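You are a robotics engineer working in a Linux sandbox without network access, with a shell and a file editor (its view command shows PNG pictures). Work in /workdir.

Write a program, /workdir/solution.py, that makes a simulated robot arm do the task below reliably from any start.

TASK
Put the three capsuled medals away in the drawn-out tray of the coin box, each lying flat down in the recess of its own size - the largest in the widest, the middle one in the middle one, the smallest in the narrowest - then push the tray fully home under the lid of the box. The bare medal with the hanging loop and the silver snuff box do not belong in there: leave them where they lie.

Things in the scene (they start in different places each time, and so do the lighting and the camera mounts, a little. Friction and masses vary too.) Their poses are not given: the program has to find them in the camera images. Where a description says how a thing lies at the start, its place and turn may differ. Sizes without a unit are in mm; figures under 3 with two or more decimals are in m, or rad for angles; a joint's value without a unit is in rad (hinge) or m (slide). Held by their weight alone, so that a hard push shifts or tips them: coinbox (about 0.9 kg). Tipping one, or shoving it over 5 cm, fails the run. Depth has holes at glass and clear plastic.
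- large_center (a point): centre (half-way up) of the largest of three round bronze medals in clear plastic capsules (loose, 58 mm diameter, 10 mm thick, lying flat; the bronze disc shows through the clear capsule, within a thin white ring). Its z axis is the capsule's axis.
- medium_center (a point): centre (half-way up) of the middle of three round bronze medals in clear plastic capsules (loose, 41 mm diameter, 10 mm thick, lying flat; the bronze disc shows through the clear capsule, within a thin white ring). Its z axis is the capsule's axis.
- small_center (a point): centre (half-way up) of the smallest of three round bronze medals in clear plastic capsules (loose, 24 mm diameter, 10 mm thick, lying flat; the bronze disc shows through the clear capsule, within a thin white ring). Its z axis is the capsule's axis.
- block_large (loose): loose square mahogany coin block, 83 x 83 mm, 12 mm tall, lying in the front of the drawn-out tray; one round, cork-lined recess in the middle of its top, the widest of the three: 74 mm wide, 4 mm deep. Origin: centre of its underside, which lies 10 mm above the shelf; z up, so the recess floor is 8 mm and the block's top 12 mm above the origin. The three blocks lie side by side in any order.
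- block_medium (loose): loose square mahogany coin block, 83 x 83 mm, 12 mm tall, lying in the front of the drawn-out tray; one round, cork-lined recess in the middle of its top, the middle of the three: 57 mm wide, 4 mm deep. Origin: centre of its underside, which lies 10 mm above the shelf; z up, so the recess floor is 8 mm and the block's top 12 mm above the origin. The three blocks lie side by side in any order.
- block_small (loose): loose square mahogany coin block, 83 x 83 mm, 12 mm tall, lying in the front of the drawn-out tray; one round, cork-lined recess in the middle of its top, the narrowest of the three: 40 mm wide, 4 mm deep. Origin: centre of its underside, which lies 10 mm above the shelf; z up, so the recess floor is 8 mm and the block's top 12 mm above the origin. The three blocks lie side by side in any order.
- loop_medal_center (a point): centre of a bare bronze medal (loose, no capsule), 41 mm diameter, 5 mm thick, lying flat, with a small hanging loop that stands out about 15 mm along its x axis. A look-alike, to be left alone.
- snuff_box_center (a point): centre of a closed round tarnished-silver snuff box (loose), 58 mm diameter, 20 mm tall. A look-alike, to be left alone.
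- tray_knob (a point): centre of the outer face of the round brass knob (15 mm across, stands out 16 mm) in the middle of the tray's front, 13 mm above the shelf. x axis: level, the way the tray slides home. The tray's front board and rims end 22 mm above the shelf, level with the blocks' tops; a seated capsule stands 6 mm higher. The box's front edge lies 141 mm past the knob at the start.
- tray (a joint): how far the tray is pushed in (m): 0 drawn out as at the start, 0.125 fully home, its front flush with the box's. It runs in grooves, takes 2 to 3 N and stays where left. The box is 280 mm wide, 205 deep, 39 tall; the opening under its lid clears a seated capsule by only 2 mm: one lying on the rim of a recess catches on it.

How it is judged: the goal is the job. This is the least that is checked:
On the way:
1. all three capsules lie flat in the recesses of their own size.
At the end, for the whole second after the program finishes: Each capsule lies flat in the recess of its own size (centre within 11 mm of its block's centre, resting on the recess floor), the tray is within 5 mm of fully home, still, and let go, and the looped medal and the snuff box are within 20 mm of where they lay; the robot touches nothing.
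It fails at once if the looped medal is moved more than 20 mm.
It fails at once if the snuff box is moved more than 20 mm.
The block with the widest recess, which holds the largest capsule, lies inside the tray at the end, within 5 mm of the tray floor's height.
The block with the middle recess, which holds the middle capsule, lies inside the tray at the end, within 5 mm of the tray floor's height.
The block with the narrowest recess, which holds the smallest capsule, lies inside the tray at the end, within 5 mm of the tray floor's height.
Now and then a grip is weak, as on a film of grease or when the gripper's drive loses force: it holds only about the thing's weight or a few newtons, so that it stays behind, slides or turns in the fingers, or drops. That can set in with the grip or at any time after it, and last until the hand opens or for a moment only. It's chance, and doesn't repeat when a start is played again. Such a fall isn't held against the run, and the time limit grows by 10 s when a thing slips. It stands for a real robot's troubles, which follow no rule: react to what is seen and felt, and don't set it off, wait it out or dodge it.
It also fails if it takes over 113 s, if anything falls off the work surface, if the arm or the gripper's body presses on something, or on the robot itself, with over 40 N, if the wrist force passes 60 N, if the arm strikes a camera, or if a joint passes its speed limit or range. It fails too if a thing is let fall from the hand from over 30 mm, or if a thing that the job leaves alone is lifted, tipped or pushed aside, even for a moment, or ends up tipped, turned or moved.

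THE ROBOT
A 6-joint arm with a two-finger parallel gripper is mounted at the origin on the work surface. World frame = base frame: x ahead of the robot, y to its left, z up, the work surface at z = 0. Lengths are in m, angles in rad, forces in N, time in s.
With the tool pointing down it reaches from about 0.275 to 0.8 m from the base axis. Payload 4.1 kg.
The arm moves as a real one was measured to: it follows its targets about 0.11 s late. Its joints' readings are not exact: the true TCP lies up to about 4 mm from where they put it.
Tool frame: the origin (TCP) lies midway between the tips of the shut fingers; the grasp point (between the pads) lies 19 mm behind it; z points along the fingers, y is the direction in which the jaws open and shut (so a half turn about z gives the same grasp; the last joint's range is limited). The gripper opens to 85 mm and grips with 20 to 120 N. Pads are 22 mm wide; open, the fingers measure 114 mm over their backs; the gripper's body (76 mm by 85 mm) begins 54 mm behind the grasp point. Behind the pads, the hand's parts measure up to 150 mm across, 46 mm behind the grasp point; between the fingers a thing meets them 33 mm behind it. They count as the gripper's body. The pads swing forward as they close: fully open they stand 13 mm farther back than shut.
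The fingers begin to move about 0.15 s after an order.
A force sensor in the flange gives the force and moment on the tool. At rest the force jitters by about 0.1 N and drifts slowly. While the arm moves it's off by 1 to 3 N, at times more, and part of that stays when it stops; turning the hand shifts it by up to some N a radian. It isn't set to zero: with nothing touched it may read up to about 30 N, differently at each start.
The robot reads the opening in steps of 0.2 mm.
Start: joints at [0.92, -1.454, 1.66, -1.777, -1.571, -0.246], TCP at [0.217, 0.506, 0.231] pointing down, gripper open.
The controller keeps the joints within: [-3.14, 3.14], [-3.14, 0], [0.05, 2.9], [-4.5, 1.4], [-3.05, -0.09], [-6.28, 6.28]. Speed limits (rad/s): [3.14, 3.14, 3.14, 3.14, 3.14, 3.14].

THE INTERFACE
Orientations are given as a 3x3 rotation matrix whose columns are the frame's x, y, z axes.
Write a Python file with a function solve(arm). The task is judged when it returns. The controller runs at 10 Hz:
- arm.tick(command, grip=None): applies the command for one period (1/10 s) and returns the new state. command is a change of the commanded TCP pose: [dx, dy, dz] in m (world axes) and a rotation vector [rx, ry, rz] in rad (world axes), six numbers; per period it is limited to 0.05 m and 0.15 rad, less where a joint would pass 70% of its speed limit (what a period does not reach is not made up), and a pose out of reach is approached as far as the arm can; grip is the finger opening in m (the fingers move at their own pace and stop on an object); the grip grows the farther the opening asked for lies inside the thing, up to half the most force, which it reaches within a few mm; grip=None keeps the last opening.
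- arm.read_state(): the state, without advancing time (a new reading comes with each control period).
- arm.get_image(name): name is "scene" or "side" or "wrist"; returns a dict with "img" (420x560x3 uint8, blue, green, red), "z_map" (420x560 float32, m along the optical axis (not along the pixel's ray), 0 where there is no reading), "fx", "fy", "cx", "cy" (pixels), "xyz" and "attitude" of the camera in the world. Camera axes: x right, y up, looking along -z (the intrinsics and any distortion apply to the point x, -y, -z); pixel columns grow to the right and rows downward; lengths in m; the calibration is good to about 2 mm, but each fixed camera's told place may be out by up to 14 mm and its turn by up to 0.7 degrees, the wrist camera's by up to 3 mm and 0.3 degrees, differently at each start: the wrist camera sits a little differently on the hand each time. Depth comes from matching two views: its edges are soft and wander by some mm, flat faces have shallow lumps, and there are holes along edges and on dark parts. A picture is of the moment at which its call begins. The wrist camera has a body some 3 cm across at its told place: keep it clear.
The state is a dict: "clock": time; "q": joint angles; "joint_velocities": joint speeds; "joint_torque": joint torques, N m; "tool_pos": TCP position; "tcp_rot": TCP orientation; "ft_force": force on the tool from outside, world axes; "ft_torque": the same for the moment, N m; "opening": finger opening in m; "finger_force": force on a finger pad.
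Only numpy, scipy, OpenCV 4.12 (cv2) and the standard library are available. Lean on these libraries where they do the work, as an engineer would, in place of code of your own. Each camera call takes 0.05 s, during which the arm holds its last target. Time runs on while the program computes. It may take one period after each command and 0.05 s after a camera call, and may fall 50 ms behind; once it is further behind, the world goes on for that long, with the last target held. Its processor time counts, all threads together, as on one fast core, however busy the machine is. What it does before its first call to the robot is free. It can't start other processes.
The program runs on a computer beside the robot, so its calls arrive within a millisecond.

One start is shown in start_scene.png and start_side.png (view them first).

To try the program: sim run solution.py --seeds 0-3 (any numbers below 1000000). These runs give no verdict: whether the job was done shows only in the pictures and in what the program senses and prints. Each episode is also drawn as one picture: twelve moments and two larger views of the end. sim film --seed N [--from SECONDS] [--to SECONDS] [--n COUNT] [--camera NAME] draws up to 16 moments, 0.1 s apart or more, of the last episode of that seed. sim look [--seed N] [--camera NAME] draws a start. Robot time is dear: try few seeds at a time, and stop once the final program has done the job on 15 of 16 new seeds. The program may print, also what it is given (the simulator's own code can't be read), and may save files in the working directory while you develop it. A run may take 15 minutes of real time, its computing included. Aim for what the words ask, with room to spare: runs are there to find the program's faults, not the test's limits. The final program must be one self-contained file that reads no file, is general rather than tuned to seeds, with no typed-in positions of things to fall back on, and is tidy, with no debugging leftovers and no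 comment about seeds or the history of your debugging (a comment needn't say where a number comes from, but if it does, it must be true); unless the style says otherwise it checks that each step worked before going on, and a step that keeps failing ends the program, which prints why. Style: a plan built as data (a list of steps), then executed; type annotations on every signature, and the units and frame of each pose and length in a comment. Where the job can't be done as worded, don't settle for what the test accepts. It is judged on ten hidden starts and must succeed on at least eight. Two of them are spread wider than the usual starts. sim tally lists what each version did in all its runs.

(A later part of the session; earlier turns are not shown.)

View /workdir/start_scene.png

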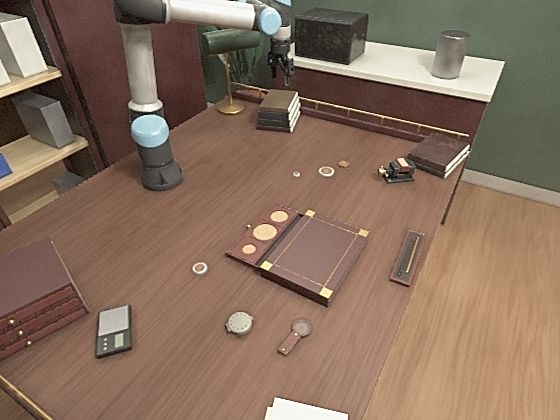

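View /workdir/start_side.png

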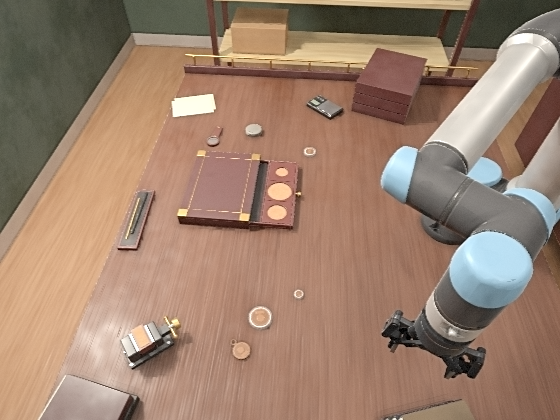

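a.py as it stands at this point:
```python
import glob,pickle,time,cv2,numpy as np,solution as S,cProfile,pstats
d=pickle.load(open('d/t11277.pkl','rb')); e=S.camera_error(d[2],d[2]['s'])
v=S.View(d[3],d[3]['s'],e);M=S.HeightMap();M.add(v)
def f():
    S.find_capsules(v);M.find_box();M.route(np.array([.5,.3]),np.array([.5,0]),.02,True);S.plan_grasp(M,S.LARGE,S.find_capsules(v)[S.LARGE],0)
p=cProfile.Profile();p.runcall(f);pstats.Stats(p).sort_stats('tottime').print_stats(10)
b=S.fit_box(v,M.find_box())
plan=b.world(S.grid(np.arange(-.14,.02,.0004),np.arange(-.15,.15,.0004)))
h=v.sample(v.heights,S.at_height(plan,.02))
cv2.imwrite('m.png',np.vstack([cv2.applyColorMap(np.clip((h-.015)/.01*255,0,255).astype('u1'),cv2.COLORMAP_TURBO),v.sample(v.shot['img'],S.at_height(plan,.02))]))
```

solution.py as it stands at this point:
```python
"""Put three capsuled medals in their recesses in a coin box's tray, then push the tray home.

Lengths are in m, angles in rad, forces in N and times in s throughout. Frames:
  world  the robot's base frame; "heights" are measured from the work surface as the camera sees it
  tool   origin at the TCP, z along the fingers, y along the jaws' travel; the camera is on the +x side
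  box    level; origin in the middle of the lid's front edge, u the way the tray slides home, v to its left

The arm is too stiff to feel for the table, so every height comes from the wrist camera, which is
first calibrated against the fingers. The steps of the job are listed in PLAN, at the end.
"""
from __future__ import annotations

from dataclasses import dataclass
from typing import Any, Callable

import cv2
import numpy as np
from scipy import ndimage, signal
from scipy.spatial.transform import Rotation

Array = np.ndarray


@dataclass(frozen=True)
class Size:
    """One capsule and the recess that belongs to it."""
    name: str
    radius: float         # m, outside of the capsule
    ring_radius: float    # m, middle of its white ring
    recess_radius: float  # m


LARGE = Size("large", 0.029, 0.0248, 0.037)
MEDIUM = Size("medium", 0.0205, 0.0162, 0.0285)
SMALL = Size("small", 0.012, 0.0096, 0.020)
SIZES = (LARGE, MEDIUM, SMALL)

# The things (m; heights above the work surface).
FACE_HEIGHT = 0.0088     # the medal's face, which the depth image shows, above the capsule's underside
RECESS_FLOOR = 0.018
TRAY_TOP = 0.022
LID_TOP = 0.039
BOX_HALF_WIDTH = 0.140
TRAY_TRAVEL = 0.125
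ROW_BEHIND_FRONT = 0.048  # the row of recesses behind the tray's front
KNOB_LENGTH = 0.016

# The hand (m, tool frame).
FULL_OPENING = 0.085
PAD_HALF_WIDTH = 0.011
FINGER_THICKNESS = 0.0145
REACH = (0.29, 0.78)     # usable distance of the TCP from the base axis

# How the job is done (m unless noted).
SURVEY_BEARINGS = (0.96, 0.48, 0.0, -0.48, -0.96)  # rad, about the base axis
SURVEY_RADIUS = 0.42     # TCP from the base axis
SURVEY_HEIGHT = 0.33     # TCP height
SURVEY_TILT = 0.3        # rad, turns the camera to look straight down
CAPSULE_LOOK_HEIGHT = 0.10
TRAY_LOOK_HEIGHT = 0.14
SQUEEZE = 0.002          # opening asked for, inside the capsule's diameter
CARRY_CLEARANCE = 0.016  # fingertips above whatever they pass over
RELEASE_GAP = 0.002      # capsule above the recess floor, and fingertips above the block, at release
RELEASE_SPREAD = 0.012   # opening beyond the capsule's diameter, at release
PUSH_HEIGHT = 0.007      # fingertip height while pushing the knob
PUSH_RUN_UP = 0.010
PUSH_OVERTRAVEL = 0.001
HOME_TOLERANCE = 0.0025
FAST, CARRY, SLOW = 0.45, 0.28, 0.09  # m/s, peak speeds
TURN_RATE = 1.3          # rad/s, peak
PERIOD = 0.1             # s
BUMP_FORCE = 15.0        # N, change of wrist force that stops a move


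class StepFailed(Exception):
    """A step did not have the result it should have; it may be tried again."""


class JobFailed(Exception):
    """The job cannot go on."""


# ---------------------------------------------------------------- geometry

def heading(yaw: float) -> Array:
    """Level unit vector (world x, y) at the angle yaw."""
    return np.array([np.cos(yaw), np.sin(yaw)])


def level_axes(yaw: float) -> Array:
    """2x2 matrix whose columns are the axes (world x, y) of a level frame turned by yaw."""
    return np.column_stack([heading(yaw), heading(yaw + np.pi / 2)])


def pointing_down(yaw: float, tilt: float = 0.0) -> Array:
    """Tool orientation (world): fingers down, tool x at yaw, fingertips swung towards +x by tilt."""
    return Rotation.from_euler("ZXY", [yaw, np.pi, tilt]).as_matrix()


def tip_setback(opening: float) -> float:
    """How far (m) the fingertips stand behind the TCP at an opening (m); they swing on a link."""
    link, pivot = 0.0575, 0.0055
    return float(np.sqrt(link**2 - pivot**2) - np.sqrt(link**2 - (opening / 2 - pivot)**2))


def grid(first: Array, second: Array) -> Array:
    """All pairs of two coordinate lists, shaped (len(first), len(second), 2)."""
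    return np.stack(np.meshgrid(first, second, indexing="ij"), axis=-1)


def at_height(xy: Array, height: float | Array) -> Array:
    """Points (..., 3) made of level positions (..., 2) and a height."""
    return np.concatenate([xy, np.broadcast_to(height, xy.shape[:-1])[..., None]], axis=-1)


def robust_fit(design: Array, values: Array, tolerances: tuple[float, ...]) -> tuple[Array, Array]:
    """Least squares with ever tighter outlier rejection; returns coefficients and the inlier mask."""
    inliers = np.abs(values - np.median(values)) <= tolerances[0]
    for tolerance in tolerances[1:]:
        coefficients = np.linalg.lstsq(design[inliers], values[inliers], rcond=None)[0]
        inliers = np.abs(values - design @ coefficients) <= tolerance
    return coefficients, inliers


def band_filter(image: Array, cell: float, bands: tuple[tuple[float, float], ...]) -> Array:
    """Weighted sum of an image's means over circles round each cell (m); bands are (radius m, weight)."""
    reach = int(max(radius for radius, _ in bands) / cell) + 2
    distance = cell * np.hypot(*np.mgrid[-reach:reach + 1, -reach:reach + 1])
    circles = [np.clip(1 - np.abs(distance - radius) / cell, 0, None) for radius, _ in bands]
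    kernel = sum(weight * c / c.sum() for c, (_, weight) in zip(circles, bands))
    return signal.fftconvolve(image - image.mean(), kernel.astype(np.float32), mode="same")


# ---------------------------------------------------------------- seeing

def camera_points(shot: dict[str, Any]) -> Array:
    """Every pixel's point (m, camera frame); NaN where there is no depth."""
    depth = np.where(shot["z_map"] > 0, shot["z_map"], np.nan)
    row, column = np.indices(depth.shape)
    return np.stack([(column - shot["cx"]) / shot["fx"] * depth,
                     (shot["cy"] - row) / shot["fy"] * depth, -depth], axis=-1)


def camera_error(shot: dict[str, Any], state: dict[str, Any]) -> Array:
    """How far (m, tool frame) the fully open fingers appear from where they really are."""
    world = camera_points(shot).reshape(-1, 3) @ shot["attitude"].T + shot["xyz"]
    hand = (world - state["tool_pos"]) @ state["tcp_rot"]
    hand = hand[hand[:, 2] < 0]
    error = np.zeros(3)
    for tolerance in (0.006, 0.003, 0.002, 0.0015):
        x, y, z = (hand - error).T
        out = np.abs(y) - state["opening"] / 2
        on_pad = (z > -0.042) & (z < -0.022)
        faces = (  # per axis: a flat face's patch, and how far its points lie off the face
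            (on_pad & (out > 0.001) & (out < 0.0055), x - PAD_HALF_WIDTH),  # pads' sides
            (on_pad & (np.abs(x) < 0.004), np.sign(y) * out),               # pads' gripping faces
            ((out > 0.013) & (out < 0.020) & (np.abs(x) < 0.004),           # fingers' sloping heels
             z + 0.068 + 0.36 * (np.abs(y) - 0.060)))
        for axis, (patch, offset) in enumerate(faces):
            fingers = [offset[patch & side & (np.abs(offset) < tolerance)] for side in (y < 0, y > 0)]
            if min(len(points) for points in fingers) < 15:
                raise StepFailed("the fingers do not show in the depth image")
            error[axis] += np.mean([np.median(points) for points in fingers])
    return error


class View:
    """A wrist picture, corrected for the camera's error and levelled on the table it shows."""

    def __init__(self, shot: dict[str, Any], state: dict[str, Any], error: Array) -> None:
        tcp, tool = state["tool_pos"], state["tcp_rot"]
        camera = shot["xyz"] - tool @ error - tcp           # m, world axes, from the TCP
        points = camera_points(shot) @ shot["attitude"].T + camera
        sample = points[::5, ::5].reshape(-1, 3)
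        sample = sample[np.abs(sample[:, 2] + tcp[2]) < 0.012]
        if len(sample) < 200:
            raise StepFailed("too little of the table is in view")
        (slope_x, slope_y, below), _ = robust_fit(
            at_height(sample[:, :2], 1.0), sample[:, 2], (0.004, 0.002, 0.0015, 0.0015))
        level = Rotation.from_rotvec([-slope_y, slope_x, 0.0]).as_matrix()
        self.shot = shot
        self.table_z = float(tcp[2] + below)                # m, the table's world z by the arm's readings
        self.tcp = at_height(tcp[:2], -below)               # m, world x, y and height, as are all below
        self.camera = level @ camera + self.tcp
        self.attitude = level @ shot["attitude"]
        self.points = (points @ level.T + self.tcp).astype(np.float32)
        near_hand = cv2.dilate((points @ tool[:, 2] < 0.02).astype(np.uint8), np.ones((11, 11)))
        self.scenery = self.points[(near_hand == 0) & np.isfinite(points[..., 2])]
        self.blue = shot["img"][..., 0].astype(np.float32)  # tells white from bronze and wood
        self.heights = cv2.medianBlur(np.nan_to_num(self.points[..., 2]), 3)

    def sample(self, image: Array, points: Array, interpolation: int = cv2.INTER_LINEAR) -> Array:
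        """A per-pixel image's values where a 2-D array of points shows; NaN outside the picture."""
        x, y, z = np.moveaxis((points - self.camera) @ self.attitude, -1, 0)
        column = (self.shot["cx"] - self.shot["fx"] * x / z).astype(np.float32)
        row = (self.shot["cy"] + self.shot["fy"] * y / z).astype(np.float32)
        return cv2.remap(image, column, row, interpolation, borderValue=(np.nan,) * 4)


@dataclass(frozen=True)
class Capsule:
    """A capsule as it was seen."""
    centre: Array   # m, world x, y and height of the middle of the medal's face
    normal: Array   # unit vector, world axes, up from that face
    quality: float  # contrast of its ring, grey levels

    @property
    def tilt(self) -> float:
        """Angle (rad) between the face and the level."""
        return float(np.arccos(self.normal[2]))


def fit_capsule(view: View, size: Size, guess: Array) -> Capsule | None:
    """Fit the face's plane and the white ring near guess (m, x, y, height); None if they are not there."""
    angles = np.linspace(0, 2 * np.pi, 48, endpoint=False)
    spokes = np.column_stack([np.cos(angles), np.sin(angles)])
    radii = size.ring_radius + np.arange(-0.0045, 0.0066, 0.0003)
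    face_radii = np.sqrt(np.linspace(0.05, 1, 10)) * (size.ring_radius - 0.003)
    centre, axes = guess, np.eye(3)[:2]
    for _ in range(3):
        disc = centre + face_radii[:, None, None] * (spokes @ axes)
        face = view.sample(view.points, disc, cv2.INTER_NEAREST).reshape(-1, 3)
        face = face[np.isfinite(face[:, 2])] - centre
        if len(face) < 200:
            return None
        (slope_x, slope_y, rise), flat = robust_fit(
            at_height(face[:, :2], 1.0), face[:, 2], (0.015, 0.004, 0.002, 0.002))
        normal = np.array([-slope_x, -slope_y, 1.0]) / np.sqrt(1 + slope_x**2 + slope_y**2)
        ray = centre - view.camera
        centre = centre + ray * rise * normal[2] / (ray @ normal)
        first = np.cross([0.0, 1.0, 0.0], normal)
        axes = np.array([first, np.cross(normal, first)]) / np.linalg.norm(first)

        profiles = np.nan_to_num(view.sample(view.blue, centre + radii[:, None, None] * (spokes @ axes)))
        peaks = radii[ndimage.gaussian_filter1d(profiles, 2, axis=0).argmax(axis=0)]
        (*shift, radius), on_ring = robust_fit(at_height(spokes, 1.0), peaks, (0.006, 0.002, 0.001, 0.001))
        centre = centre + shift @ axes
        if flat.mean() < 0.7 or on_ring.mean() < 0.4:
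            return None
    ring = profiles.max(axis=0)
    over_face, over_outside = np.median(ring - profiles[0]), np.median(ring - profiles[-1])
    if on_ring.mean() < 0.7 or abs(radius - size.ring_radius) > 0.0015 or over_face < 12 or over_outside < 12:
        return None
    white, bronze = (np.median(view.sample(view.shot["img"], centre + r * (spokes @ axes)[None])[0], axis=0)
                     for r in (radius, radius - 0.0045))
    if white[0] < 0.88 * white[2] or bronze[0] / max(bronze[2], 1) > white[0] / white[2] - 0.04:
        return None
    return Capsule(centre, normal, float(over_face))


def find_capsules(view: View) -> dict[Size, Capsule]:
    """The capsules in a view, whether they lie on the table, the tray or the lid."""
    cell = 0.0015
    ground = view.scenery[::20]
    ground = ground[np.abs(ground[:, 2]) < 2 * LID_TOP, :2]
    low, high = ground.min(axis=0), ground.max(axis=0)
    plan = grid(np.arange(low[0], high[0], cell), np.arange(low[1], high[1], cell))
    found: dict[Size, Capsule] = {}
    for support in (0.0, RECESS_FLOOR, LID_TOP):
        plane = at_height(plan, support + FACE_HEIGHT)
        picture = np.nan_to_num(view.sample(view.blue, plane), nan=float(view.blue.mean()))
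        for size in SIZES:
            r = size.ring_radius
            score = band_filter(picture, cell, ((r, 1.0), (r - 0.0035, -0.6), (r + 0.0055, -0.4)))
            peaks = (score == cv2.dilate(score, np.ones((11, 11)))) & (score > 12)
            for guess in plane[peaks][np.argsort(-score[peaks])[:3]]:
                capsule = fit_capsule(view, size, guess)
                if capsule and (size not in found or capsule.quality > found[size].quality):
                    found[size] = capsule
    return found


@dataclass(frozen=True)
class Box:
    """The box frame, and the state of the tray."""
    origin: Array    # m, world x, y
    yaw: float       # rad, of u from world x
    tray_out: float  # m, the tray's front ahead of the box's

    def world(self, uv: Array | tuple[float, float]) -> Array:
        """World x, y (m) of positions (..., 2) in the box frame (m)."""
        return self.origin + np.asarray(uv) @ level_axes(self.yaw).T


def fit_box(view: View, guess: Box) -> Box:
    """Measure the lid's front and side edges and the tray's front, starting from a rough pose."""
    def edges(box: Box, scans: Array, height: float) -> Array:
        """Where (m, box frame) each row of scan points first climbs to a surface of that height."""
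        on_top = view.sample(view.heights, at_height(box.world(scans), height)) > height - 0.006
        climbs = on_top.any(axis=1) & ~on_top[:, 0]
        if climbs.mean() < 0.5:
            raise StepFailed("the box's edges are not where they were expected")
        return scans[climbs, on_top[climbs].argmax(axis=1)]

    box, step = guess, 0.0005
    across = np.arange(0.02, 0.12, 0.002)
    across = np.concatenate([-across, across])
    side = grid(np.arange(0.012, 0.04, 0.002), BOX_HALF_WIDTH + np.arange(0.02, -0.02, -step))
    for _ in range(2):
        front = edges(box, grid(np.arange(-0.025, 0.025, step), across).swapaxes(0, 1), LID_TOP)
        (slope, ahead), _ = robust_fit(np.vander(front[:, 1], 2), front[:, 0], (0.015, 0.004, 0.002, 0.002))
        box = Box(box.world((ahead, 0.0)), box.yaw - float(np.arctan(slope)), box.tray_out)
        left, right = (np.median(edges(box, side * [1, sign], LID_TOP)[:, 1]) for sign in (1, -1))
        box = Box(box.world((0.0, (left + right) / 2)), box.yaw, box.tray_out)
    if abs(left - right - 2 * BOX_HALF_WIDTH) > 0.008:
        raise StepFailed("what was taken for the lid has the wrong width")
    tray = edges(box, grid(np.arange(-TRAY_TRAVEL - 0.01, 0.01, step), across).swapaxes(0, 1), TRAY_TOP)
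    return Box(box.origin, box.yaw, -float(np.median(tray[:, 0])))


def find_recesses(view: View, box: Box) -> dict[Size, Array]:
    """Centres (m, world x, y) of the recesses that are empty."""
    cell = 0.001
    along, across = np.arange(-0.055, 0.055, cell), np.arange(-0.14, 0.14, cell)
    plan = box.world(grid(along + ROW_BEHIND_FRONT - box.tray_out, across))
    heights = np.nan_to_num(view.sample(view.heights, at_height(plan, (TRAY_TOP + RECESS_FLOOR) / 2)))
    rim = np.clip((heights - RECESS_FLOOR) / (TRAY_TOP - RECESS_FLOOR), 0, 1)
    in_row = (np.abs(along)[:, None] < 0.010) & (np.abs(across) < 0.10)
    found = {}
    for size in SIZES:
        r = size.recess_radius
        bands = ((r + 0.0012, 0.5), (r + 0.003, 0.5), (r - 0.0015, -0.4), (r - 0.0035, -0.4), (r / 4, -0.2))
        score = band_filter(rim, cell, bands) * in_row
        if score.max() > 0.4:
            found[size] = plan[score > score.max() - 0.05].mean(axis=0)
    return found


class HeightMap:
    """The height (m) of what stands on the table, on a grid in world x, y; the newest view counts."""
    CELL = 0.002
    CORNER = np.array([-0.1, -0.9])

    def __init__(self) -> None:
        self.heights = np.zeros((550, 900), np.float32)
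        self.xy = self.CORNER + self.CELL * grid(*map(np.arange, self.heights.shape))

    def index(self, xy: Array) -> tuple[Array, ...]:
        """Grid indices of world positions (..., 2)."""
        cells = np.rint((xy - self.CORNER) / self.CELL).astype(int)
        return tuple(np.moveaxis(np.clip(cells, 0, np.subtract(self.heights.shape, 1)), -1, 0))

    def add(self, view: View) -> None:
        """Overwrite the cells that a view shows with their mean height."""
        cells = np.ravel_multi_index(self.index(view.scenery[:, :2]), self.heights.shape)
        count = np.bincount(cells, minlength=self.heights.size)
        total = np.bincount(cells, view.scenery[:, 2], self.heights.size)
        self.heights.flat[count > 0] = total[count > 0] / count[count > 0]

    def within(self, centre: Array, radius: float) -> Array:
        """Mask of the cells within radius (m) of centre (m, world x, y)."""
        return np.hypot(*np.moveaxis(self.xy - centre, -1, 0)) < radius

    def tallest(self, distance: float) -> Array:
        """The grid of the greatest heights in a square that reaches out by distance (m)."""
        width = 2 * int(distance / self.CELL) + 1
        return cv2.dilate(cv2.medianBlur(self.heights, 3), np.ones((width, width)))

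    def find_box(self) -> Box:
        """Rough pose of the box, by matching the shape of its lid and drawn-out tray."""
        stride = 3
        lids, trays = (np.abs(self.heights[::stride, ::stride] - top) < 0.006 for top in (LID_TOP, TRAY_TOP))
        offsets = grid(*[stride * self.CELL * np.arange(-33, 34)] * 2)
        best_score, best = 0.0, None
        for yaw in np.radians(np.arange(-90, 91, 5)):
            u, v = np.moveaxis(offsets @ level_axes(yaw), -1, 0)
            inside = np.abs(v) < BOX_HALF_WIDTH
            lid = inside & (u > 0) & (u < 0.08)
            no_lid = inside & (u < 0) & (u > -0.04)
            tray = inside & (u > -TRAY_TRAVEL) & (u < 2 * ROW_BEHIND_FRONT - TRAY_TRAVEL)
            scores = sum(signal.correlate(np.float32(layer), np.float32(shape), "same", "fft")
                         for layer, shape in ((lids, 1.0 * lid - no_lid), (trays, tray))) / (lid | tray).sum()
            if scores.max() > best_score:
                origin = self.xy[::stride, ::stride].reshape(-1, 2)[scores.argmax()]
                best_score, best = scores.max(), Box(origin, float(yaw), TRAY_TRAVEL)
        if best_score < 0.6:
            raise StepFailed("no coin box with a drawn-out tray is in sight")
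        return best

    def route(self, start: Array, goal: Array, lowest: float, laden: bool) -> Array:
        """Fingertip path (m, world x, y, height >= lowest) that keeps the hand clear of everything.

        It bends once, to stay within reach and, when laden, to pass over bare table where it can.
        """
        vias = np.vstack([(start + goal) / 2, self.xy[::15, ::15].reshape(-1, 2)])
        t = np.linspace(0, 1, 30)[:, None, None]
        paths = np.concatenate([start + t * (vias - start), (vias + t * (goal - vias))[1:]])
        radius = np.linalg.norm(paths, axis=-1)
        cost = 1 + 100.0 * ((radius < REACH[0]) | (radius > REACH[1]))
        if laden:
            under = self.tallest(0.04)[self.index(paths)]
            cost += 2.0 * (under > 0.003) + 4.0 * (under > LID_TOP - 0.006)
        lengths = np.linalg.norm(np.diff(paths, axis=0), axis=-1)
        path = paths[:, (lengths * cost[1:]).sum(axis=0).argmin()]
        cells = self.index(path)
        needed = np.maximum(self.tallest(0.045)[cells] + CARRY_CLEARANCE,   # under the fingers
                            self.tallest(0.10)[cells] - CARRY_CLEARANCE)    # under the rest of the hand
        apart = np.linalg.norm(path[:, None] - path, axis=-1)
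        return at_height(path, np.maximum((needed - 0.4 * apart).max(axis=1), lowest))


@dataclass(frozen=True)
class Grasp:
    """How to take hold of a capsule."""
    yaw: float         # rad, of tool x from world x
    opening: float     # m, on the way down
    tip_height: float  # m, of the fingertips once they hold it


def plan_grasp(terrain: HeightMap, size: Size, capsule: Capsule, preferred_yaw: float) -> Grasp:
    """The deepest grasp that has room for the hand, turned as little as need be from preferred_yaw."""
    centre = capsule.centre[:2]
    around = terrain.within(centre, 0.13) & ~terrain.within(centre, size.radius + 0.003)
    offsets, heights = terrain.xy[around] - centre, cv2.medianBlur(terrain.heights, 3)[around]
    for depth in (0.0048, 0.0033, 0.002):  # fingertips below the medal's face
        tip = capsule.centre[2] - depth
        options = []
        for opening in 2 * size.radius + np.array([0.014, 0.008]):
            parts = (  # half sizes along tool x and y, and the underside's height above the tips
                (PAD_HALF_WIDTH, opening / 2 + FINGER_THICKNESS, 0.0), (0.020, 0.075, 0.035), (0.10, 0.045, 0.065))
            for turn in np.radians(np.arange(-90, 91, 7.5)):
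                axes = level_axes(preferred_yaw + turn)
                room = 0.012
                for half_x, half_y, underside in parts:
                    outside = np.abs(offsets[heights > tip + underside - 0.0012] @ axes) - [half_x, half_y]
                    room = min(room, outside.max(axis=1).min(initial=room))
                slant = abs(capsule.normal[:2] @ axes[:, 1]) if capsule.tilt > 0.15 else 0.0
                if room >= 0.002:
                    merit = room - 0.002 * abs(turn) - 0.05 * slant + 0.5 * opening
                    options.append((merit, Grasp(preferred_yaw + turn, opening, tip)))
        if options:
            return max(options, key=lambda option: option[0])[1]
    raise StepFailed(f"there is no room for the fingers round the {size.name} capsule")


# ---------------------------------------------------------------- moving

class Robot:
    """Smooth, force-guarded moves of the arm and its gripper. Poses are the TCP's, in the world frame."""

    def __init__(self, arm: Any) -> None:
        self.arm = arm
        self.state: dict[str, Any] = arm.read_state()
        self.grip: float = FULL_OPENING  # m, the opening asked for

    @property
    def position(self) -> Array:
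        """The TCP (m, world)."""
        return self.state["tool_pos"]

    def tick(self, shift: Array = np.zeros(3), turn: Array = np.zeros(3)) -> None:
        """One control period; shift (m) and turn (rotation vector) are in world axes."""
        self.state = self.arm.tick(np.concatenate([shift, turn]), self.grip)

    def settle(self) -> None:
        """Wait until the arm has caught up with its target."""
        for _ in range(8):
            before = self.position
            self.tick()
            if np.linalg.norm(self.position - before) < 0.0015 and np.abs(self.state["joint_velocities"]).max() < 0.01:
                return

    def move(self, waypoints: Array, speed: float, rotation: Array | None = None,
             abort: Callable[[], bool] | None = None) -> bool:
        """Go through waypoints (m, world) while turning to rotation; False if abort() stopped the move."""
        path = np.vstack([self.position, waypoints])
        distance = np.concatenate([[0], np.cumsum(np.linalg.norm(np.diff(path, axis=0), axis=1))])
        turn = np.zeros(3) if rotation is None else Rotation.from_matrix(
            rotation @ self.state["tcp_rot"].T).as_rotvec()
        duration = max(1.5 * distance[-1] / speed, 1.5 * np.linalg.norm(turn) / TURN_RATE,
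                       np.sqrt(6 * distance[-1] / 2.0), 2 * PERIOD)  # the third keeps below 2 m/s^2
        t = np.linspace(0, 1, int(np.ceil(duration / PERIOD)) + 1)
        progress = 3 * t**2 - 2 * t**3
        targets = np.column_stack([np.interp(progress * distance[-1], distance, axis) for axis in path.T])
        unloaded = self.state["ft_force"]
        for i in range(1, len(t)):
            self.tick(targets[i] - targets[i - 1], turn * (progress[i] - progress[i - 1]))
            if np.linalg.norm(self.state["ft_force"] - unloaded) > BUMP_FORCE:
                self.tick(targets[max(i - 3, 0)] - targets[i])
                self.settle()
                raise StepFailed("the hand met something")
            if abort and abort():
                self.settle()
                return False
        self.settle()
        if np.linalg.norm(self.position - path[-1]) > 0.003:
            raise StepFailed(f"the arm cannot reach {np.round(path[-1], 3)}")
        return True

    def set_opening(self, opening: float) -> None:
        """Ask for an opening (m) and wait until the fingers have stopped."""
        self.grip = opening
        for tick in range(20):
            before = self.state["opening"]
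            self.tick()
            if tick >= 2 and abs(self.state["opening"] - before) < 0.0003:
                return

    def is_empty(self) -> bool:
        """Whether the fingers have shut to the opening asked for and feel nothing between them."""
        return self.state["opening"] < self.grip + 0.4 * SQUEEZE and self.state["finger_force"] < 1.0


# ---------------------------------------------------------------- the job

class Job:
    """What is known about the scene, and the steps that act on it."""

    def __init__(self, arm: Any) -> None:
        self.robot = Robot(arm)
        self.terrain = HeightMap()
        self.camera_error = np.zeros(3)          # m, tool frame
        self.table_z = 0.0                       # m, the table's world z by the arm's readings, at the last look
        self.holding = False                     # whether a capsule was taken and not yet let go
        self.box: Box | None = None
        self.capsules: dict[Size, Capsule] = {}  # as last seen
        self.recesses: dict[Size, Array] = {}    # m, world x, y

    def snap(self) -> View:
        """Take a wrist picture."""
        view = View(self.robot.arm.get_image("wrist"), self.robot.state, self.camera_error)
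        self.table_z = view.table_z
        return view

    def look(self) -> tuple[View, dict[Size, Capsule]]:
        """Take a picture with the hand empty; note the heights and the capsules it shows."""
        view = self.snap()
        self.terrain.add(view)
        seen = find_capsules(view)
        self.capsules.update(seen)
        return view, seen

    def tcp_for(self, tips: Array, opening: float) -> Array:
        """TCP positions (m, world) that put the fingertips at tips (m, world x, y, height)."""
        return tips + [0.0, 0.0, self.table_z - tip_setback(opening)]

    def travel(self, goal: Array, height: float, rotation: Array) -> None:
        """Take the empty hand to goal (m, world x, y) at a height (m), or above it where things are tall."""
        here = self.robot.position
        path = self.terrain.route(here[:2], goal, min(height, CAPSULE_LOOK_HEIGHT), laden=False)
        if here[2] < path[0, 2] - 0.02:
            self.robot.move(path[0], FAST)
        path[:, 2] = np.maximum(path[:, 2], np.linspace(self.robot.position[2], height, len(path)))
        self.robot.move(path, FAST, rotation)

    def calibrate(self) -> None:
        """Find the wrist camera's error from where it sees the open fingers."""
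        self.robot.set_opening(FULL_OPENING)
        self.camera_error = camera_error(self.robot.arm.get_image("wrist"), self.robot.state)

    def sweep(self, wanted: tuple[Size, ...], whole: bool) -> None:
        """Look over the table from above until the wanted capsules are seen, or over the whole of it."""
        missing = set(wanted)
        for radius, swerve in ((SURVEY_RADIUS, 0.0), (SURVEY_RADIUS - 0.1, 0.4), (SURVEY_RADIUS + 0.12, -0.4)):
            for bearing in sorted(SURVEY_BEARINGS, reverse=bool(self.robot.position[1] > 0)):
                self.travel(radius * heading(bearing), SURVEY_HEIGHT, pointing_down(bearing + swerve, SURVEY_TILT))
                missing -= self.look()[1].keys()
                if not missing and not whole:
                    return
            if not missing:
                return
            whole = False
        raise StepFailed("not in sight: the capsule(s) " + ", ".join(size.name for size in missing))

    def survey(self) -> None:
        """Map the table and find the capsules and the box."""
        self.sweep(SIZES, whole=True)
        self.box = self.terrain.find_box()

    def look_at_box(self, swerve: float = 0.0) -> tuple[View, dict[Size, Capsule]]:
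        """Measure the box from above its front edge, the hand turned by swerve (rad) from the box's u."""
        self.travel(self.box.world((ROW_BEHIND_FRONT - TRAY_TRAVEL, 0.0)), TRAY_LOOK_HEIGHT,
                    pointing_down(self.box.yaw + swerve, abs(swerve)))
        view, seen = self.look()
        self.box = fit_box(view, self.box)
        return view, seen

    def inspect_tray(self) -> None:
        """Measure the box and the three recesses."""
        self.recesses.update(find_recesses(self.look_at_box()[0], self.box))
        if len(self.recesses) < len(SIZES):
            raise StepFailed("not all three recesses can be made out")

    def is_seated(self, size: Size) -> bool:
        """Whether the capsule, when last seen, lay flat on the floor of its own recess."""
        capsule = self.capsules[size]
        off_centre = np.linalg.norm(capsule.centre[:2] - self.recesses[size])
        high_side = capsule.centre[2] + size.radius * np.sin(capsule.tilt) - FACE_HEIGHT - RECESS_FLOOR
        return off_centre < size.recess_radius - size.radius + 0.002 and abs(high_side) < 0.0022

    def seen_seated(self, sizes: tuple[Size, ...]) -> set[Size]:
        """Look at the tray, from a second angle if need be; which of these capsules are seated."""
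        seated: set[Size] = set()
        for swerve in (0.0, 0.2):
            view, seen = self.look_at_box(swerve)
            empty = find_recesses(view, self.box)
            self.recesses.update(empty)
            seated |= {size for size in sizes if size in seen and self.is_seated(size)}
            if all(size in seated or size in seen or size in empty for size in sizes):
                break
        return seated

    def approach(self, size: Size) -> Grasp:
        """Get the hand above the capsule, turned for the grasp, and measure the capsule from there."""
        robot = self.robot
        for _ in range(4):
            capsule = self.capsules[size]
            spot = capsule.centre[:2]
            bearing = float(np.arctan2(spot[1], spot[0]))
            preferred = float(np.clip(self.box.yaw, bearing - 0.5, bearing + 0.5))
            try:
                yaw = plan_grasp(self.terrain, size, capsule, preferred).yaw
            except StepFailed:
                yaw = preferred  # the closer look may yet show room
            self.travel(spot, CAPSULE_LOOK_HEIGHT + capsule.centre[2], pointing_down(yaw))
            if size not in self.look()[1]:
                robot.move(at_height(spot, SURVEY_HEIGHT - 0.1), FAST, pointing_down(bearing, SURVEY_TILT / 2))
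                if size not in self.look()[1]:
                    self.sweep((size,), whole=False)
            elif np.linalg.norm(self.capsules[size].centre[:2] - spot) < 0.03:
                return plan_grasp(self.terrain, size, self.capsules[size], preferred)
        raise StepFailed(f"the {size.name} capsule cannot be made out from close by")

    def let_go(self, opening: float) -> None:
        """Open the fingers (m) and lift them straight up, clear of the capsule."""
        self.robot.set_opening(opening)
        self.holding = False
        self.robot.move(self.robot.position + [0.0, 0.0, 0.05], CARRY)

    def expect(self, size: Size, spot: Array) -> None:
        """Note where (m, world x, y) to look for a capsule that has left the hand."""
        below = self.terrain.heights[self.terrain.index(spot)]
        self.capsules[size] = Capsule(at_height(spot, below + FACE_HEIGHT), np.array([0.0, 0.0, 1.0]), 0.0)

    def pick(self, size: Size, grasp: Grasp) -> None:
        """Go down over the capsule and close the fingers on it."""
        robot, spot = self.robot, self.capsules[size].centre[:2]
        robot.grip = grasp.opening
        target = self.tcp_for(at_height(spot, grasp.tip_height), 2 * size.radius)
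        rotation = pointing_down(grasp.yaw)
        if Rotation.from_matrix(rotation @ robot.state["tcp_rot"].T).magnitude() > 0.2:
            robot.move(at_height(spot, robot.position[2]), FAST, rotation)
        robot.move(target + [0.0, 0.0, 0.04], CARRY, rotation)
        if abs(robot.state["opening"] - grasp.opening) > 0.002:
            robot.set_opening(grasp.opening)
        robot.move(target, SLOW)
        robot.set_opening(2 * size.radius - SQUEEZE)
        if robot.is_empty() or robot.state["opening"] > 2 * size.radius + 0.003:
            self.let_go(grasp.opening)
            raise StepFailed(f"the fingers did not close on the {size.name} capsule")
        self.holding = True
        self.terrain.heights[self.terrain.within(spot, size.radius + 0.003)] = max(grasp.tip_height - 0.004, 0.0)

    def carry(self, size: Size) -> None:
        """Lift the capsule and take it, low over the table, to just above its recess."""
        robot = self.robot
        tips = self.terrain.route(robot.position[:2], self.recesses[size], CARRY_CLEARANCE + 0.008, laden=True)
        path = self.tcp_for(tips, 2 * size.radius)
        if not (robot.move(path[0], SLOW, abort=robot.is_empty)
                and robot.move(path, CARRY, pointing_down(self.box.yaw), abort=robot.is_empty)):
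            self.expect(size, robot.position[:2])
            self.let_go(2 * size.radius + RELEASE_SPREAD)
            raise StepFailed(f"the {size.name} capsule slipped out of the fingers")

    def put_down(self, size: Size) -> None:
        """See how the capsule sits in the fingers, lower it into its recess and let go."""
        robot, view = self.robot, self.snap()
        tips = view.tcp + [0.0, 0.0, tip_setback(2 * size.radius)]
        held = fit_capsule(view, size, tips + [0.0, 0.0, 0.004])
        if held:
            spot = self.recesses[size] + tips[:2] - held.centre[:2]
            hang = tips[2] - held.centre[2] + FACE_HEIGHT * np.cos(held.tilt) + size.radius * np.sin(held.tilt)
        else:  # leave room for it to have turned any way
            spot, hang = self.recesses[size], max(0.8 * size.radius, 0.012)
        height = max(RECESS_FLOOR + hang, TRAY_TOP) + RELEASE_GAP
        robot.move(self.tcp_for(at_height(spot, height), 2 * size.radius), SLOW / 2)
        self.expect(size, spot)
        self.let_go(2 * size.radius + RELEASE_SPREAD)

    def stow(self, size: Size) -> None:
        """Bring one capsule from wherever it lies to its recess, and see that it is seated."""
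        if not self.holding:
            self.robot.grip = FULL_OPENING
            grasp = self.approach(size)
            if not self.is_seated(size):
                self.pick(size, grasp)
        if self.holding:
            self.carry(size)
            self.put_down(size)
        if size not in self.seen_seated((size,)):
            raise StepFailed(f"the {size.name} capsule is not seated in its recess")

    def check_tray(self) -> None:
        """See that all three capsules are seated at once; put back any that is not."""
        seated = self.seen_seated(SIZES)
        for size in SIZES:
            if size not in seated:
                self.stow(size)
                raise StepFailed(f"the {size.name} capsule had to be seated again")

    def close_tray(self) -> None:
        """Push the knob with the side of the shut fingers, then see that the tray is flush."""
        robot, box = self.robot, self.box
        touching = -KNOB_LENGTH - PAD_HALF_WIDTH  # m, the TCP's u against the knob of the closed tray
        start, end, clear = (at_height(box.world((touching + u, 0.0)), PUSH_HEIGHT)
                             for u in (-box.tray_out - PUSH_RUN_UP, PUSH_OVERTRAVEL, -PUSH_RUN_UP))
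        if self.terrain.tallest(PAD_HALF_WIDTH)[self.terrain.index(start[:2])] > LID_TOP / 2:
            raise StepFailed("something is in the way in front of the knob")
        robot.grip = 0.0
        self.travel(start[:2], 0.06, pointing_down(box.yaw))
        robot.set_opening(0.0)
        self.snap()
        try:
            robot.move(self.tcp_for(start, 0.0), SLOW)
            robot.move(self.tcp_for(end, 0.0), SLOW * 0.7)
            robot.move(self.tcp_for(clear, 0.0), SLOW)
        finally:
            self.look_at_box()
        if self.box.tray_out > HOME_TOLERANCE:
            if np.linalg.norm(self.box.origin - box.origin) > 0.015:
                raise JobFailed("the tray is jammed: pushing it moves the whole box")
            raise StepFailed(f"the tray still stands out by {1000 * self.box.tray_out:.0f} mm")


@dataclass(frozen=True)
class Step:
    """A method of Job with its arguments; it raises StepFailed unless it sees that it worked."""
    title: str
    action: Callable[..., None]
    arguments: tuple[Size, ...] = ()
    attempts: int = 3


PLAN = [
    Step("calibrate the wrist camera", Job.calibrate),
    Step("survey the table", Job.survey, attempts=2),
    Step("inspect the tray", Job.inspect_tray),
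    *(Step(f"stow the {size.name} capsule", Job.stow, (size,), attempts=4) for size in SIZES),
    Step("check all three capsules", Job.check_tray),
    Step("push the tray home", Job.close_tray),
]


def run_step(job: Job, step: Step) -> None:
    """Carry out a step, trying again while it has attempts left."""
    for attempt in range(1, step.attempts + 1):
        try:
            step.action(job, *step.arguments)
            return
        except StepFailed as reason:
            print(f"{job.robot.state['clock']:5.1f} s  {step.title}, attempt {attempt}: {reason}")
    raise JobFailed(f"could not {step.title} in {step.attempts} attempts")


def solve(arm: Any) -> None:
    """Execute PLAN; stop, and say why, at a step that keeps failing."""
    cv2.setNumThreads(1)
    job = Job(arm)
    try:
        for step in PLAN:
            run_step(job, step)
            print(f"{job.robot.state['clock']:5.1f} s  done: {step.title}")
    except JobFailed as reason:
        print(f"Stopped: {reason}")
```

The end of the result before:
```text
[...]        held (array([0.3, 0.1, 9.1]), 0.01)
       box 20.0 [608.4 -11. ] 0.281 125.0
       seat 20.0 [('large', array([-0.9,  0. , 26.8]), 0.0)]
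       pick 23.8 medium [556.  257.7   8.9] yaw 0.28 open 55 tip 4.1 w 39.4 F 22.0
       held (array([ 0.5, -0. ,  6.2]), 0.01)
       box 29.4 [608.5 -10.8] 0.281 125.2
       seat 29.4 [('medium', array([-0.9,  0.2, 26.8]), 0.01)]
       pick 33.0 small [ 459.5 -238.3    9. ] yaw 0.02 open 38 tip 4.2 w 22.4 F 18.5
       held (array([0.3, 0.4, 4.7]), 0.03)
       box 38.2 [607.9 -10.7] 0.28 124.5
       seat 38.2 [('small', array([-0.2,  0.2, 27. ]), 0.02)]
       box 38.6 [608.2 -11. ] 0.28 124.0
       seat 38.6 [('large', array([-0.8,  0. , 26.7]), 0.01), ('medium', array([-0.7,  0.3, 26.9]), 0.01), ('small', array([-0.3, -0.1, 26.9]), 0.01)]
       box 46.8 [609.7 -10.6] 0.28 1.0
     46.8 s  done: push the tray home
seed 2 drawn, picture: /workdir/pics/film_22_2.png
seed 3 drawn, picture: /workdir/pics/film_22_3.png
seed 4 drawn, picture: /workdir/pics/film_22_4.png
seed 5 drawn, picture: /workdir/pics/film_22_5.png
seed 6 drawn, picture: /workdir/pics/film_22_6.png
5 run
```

```bash
cd /workdir; cat > a.py <<'E'
import glob,pickle,sys,cv2,numpy as np,solution as S
np.set_printoptions(precision=2,suppress=True)
T=[]
def tr(fr,ev,arg):
    if fr.f_code.co_name!='fit_capsule':return
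    if ev=='return':
        L=fr.f_locals;print(fr.f_lineno,arg is not None,{k:(L[k].mean() if k in('flat','on_ring') else L[k]) for k in('flat','on_ring','radius','over_face','over_outside','white','bronze') if k in L})
    return tr
for f in sorted(glob.glob('d/r*.pkl')):
    I,L=pickle.load(open(f,'rb'));e=S.camera_error(I[0],I[0]['s']);row=[]
    for im in I:
        if im['s']['finger_force']>5:
            sz=min(S.SIZES,key=lambda s:abs(2*s.radius-im['s']['opening']));v=S.View(im,im['s'],e)
            print(f,sz.name,end=' ');sys.settrace(tr);S.fit_capsule(v,sz,v.tcp+[0,0,S.tip_setback(2*sz.radius)+.004]);sys.settrace(None)
            row.append(cv2.resize(im['img'][200:350,160:320],None,fx=1.75,fy=1.75))
    T.append(np.vstack(row))
cv2.imwrite('m.png',np.hstack(T))
E
python3 a.py | sed 's/np.float[0-9]*//g'
```

View /workdir/m.png

```text
d/r11277.pkl large 248 True {'flat': (1.0), 'on_ring': (0.8541666666666666), 'radius': (0.025271207731223603), 'over_face': (116.55322), 'over_outside': (108.20215), 'white': array([224., 228., 234.]), 'bronze': array([125. , 144. , 182.5])}
d/r11277.pkl medium 248 True {'flat': (0.9978991596638656), 'on_ring': (0.75), 'radius': (0.016977995931707235), 'over_face': (110.49512), 'over_outside': (90.643555), 'white': array([190. , 189.5, 196.5]), 'bronze': array([101. , 116.5, 148.5])}
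d/r11277.pkl small 248 True {'flat': (1.0), 'on_ring': (0.875), 'radius': (0.010271477938870269), 'over_face': (124.1958), 'over_outside': (110.819336), 'white': array([204. , 202.5, 212. ]), 'bronze': array([ 86.5,  98.5, 126. ])}
d/r13237.pkl large 248 True {'flat': (0.997907949790795), 'on_ring': (0.875), 'radius': (0.02480030899979827), 'over_face': (97.39307), 'over_outside': (122.09424), 'white': array([251.5, 250.5, 254. ]), 'bronze': array([139.5, 156.5, 191.5])}
d/r13237.pkl medium 248 True {'flat': (1.0), 'on_ring': (0.7708333333333334), 'radius': (0.01647707616016878), 'over_face': (101.44092), 'over_outside': (119.08447), 'white': array([241.5, 241. , 247.5]), 'bronze': array([139.5, 156.5, 191.5])}
d/r13237.pkl small 248 True {'flat': (1.0), 'on_ring': (0.9166666666666666), 'radius': (0.010060508857523617), 'over_face': (94.92285), 'over_outside': (105.84131), 'white': array([211.5, 212.5, 221.5]), 'bronze': array([117. , 129.5, 157.5])}
d/r1465.pkl large 248 True {'flat': (1.0), 'on_ring': (1.0), 'radius': (0.024581249999999992), 'over_face': (99.19238), 'over_outside': (129.15674), 'white': array([255., 255., 255.]), 'bronze': array([152., 168., 206.])}
d/r1465.pkl medium 248 True {'flat': (1.0), 'on_ring': (0.9166666666666666), 'radius': (0.01620333477488175), 'over_face': (98.99609), 'over_outside': (112.22461), 'white': array([253. , 251.5, 255. ]), 'bronze': array([151., 164., 197.])}
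d/r1465.pkl small 248 True {'flat': (1.0), 'on_ring': (0.9166666666666666), 'radius': (0.010039841354275506), 'over_face': (89.48242), 'over_outside': (101.21875), 'white': array([210.5, 209. , 219.5]), 'bronze': array([129. , 141.5, 171. ])}
d/r15297.pkl large 248 True {'flat': (0.9979166666666667), 'on_ring': (0.8125), 'radius': (0.02480010433090711), 'over_face': (93.36426), 'over_outside': (117.02344), 'white': array([248.5, 247. , 253. ]), 'bronze': array([151., 164., 194.])}
d/r15297.pkl medium 248 True {'flat': (0.9979123173277662), 'on_ring': (0.8333333333333334), 'radius': (0.016185386496217296), 'over_face': (72.17676), 'over_outside': (101.74609), 'white': array([253.5, 251.5, 255. ]), 'bronze': array([178. , 186.5, 212. ])}
d/r15297.pkl small 248 True {'flat': (1.0), 'on_ring': (0.9166666666666666), 'radius': (0.009967180799369675), 'over_face': (75.37598), 'over_outside': (96.36865), 'white': array([219. , 216.5, 226.5]), 'bronze': array([164. , 173.5, 199.5])}
d/r298.pkl large 248 True {'flat': (1.0), 'on_ring': (0.7291666666666666), 'radius': (0.0260946670658111), 'over_face': (115.796875), 'over_outside': (95.19873), 'white': array([190.5, 188. , 192.5]), 'bronze': array([131., 152., 191.])}
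d/r298.pkl medium 243 False {'flat': (1.0), 'on_ring': (0.75), 'radius': (0.017923523091030277), 'over_face': (118.4082), 'over_outside': (100.56348)}
d/r298.pkl small 248 True {'flat': (0.9979166666666667), 'on_ring': (1.0), 'radius': (0.010724999999999997), 'over_face': (145.77539), 'over_outside': (111.61914), 'white': array([201.5, 199.5, 203. ]), 'bronze': array([60. , 70. , 90.5])}
d/r3912.pkl large 243 False {'flat': (1.0), 'on_ring': (0.8333333333333334), 'radius': (0.02635066740959781), 'over_face': (124.50488), 'over_outside': (97.229004)}
d/r3912.pkl medium 243 False {'flat': (1.0), 'on_ring': (0.8541666666666666), 'radius': (0.017929682436660464), 'over_face': (126.927734), 'over_outside': (99.038574)}
d/r3912.pkl small 248 True {'flat': (1.0), 'on_ring': (1.0), 'radius': (0.01076249999999999), 'over_face': (137.53516), 'over_outside': (99.88574), 'white': array([190., 188., 195.]), 'bronze': array([60.5, 70. , 87. ])}
```

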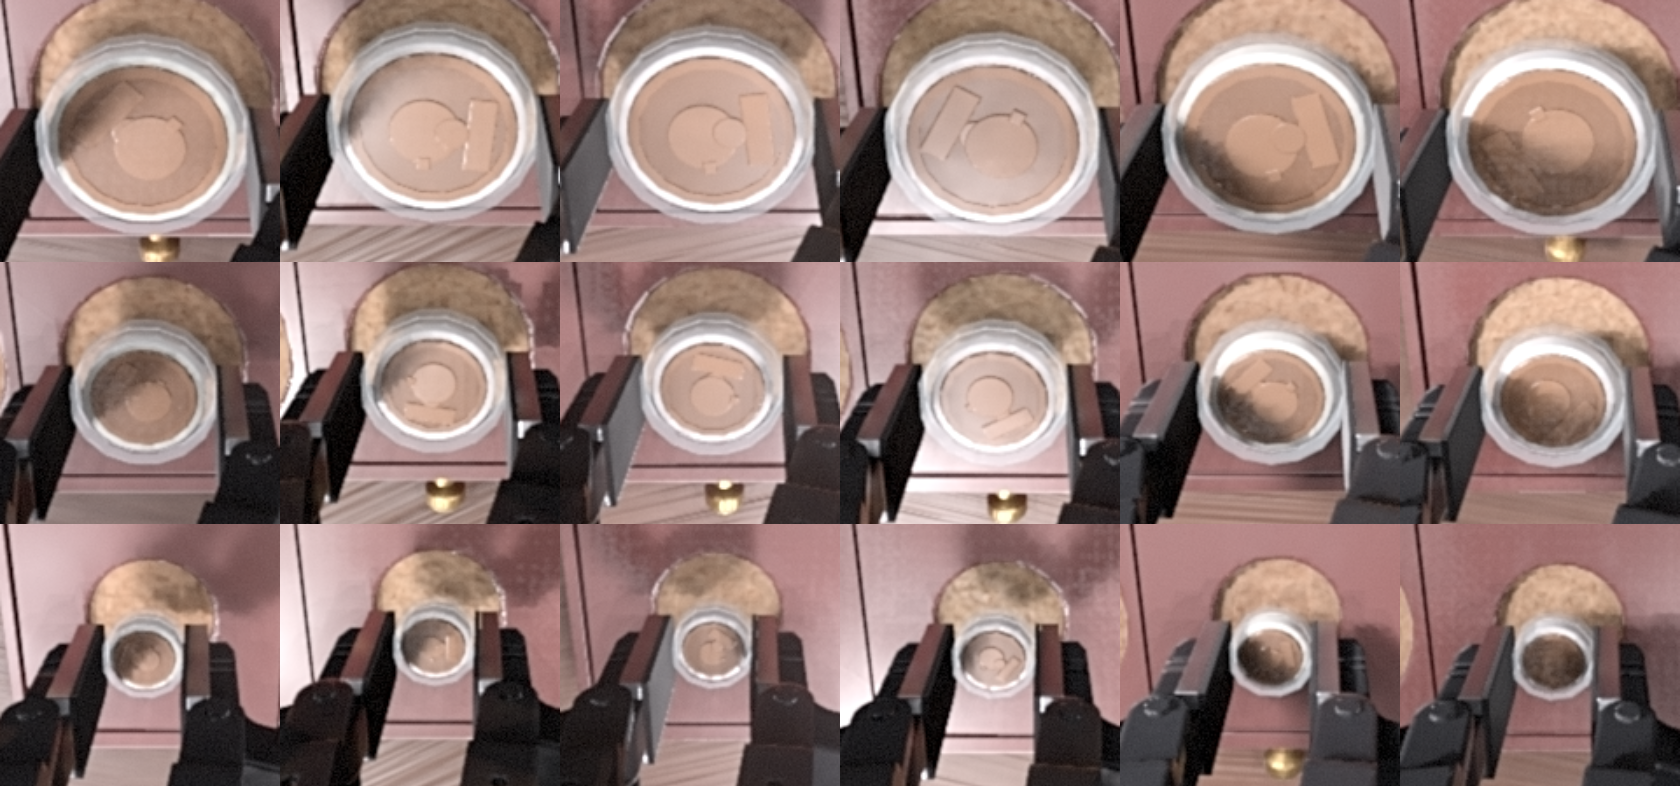

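```bash
cd /workdir; cp solution.py old.py; python3 - <<'E'
s=open('solution.py').read()
def rep(a,b):
    global s
    assert s.count(a)==1,a
    s=s.replace(a,b)
rep("    ring_radius: float    # m, middle of its white ring","    medal_radius: float   # m, the bronze disc, inside the white ring")
rep("0.029, 0.0248,","0.029, 0.0230,");rep("0.0205, 0.0162,","0.0205, 0.0145,");rep("0.012, 0.0096,","0.012, 0.0080,")
rep("radii = size.ring_radius + np.arange(-0.0045, 0.0066, 0.0003)","radii = size.medal_radius + np.arange(-0.0036, 0.0085, 0.0003)")
rep("(size.ring_radius - 0.003)","(size.medal_radius - 0.0015)")
rep('''        peaks = radii[ndimage.gaussian_filter1d(profiles, 2, axis=0).argmax(axis=0)]
''','''        brightening = ndimage.gaussian_filter1d(profiles, 2, axis=0, order=1)
        edge = radii[brightening[radii < size.medal_radius + 0.0036].argmax(axis=0)]
''')
rep("at_height(spokes, 1.0), peaks, (0.006, 0.002, 0.001, 0.001))","at_height(spokes, 1.0), edge, (0.006, 0.002, 0.001, 0.001))")
rep("abs(radius - size.ring_radius) > 0.0015 or over_face < 12 or over_outside < 12","abs(radius - size.medal_radius) > 0.0012 or min(over_face, over_outside) < 12")
rep("(radius, radius - 0.0045))","(radius + 0.0017, radius - 0.003))")
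rep("r = size.ring_radius\n","r = size.medal_radius + 0.0017  # middle of the white ring\n")
rep("Fit the face's plane and the white ring near","Fit the medal's face and its edge to the white ring near")
s=s.replace('on_ring','on_circle')
open('solution.py','w').write(s)
E
sed -i 's/on_ring/on_circle/g' a.py; python3 a.py | sed 's/np.float[0-9]*//g' | cut -c1-150
cat > b.py <<'E'
import glob,pickle,sys,cv2,numpy as np,solution as S,old as O
np.set_printoptions(precision=1,suppress=True)
n=0;R={}
def tr(fr,ev,arg):
    if fr.f_code.co_name!='fit_capsule':return
    if ev=='return' and arg: L=fr.f_locals;R.setdefault(L['size'].name,[]).append((L['radius']*1e3,L['on_circle'].mean()*100,L['over_face'],L['over_outside'],100*L['white'][0]/L['white'][2]))
    return tr
for f in sorted(glob.glob('d/r*.pkl')):
    I,L=pickle.load(open(f,'rb'));e=S.camera_error(I[0],I[0]['s'])
    for k,im in enumerate(I[1:]):
        if im['s']['finger_force']>5: continue
        v=S.View(im,im['s'],e);sys.settrace(tr);a={s.name:c for s,c in S.find_capsules(v).items()};sys.settrace(None);b={s.name:c for s,c in O.find_capsules(v).items()}
        for nm in a.keys()|b.keys():
            n+=1
            if nm not in a or nm not in b or np.linalg.norm(a[nm].centre-b[nm].centre)>.0012: print(f,k+1,nm,nm in a and a[nm].centre*1e3,nm in b and b[nm].centre*1e3)
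print(n)
for k,x in R.items():print(k,np.percentile(x,[0,5,50,100],axis=0).T)
E
python3 b.py
```

```text
d/r11277.pkl large 249 True {'flat': (1.0), 'on_circle': (0.8541666666666666), 'radius': (0.02343906444235555), 'over_face': (116.48584), 'over_outsid
d/r11277.pkl medium 249 True {'flat': (0.997907949790795), 'on_circle': (0.8333333333333334), 'radius': (0.015204434722246507), 'over_face': (109.7260
d/r11277.pkl small 249 True {'flat': (1.0), 'on_circle': (0.9791666666666666), 'radius': (0.009020689529928646), 'over_face': (124.131836), 'over_outs
d/r13237.pkl large 249 True {'flat': (0.9979035639412998), 'on_circle': (0.9375), 'radius': (0.023435791973336263), 'over_face': (97.57617), 'over_out
d/r13237.pkl medium 249 True {'flat': (1.0), 'on_circle': (0.8958333333333334), 'radius': (0.015003225918791092), 'over_face': (100.208984), 'over_out
d/r13237.pkl small 249 True {'flat': (1.0), 'on_circle': (0.9791666666666666), 'radius': (0.008950894154463948), 'over_face': (94.46973), 'over_outsid
d/r1465.pkl large 249 True {'flat': (0.9979123173277662), 'on_circle': (1.0), 'radius': (0.023356249999999988), 'over_face': (101.18652), 'over_outsid
d/r1465.pkl medium 249 True {'flat': (1.0), 'on_circle': (1.0), 'radius': (0.015031249999999996), 'over_face': (98.242676), 'over_outside': (115.23047
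d/r1465.pkl small 249 True {'flat': (1.0), 'on_circle': (1.0), 'radius': (0.008949999999999994), 'over_face': (87.20996), 'over_outside': (101.41797),
d/r15297.pkl large 249 True {'flat': (1.0), 'on_circle': (1.0), 'radius': (0.023381249999999982), 'over_face': (84.75244), 'over_outside': (124.72168)
d/r15297.pkl medium 249 True {'flat': (0.9979035639412998), 'on_circle': (0.9583333333333334), 'radius': (0.01500031839878631), 'over_face': (67.13818
d/r15297.pkl small 249 True {'flat': (1.0), 'on_circle': (0.9583333333333334), 'radius': (0.008900977829051911), 'over_face': (75.96387), 'over_outsid
d/r298.pkl large 249 True {'flat': (1.0), 'on_circle': (0.875), 'radius': (0.023430612120828354), 'over_face': (117.953125), 'over_outside': (115.0092
d/r298.pkl medium 249 True {'flat': (1.0), 'on_circle': (0.8125), 'radius': (0.015660448804425024), 'over_face': (116.63965), 'over_outside': (113.805
d/r298.pkl small 249 True {'flat': (1.0), 'on_circle': (0.9791666666666666), 'radius': (0.009161524556617978), 'over_face': (141.53125), 'over_outside
d/r3912.pkl large 249 True {'flat': (0.9978991596638656), 'on_circle': (0.9791666666666666), 'radius': (0.0232677914755449), 'over_face': (125.76221),
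d/r3912.pkl medium 249 True {'flat': (1.0), 'on_circle': (0.8333333333333334), 'radius': (0.014857923716463004), 'over_face': (126.55908), 'over_outsi
d/r3912.pkl small 249 True {'flat': (1.0), 'on_circle': (1.0), 'radius': (0.009087499999999998), 'over_face': (136.1084), 'over_outside': (104.73779),
d/r11277.pkl 17 medium [ 541.1 -109.    26.7] False
d/r1465.pkl 3 small False [396.9 399.2   9.1]
d/r1465.pkl 7 small False [401.5 401.3   8.9]
159
large [[ 22.6  22.7  23.1  23.5]
 [ 85.4 100.  100.  100. ]
 [ 45.3  86.2 109.1 127.4]
 [ 87.7  88.7 117.9 148.8]
 [ 91.8  92.6  98.4 100. ]]
medium [[ 14.   14.1  14.6  15. ]
 [ 85.4  98.6 100.  100. ]
 [ 18.7  82.1 107.  124.7]
 [ 85.5  86.5 109.8 143.6]
 [ 91.3  91.8  96.5 100. ]]
small [[  7.8   7.8   8.3   8.8]
 [ 97.9 100.  100.  100. ]
 [ 48.4  65.6  91.7 112.2]
 [ 67.8  89.2 111.9 134.8]
 [ 88.3  90.   93.   98.2]]
```

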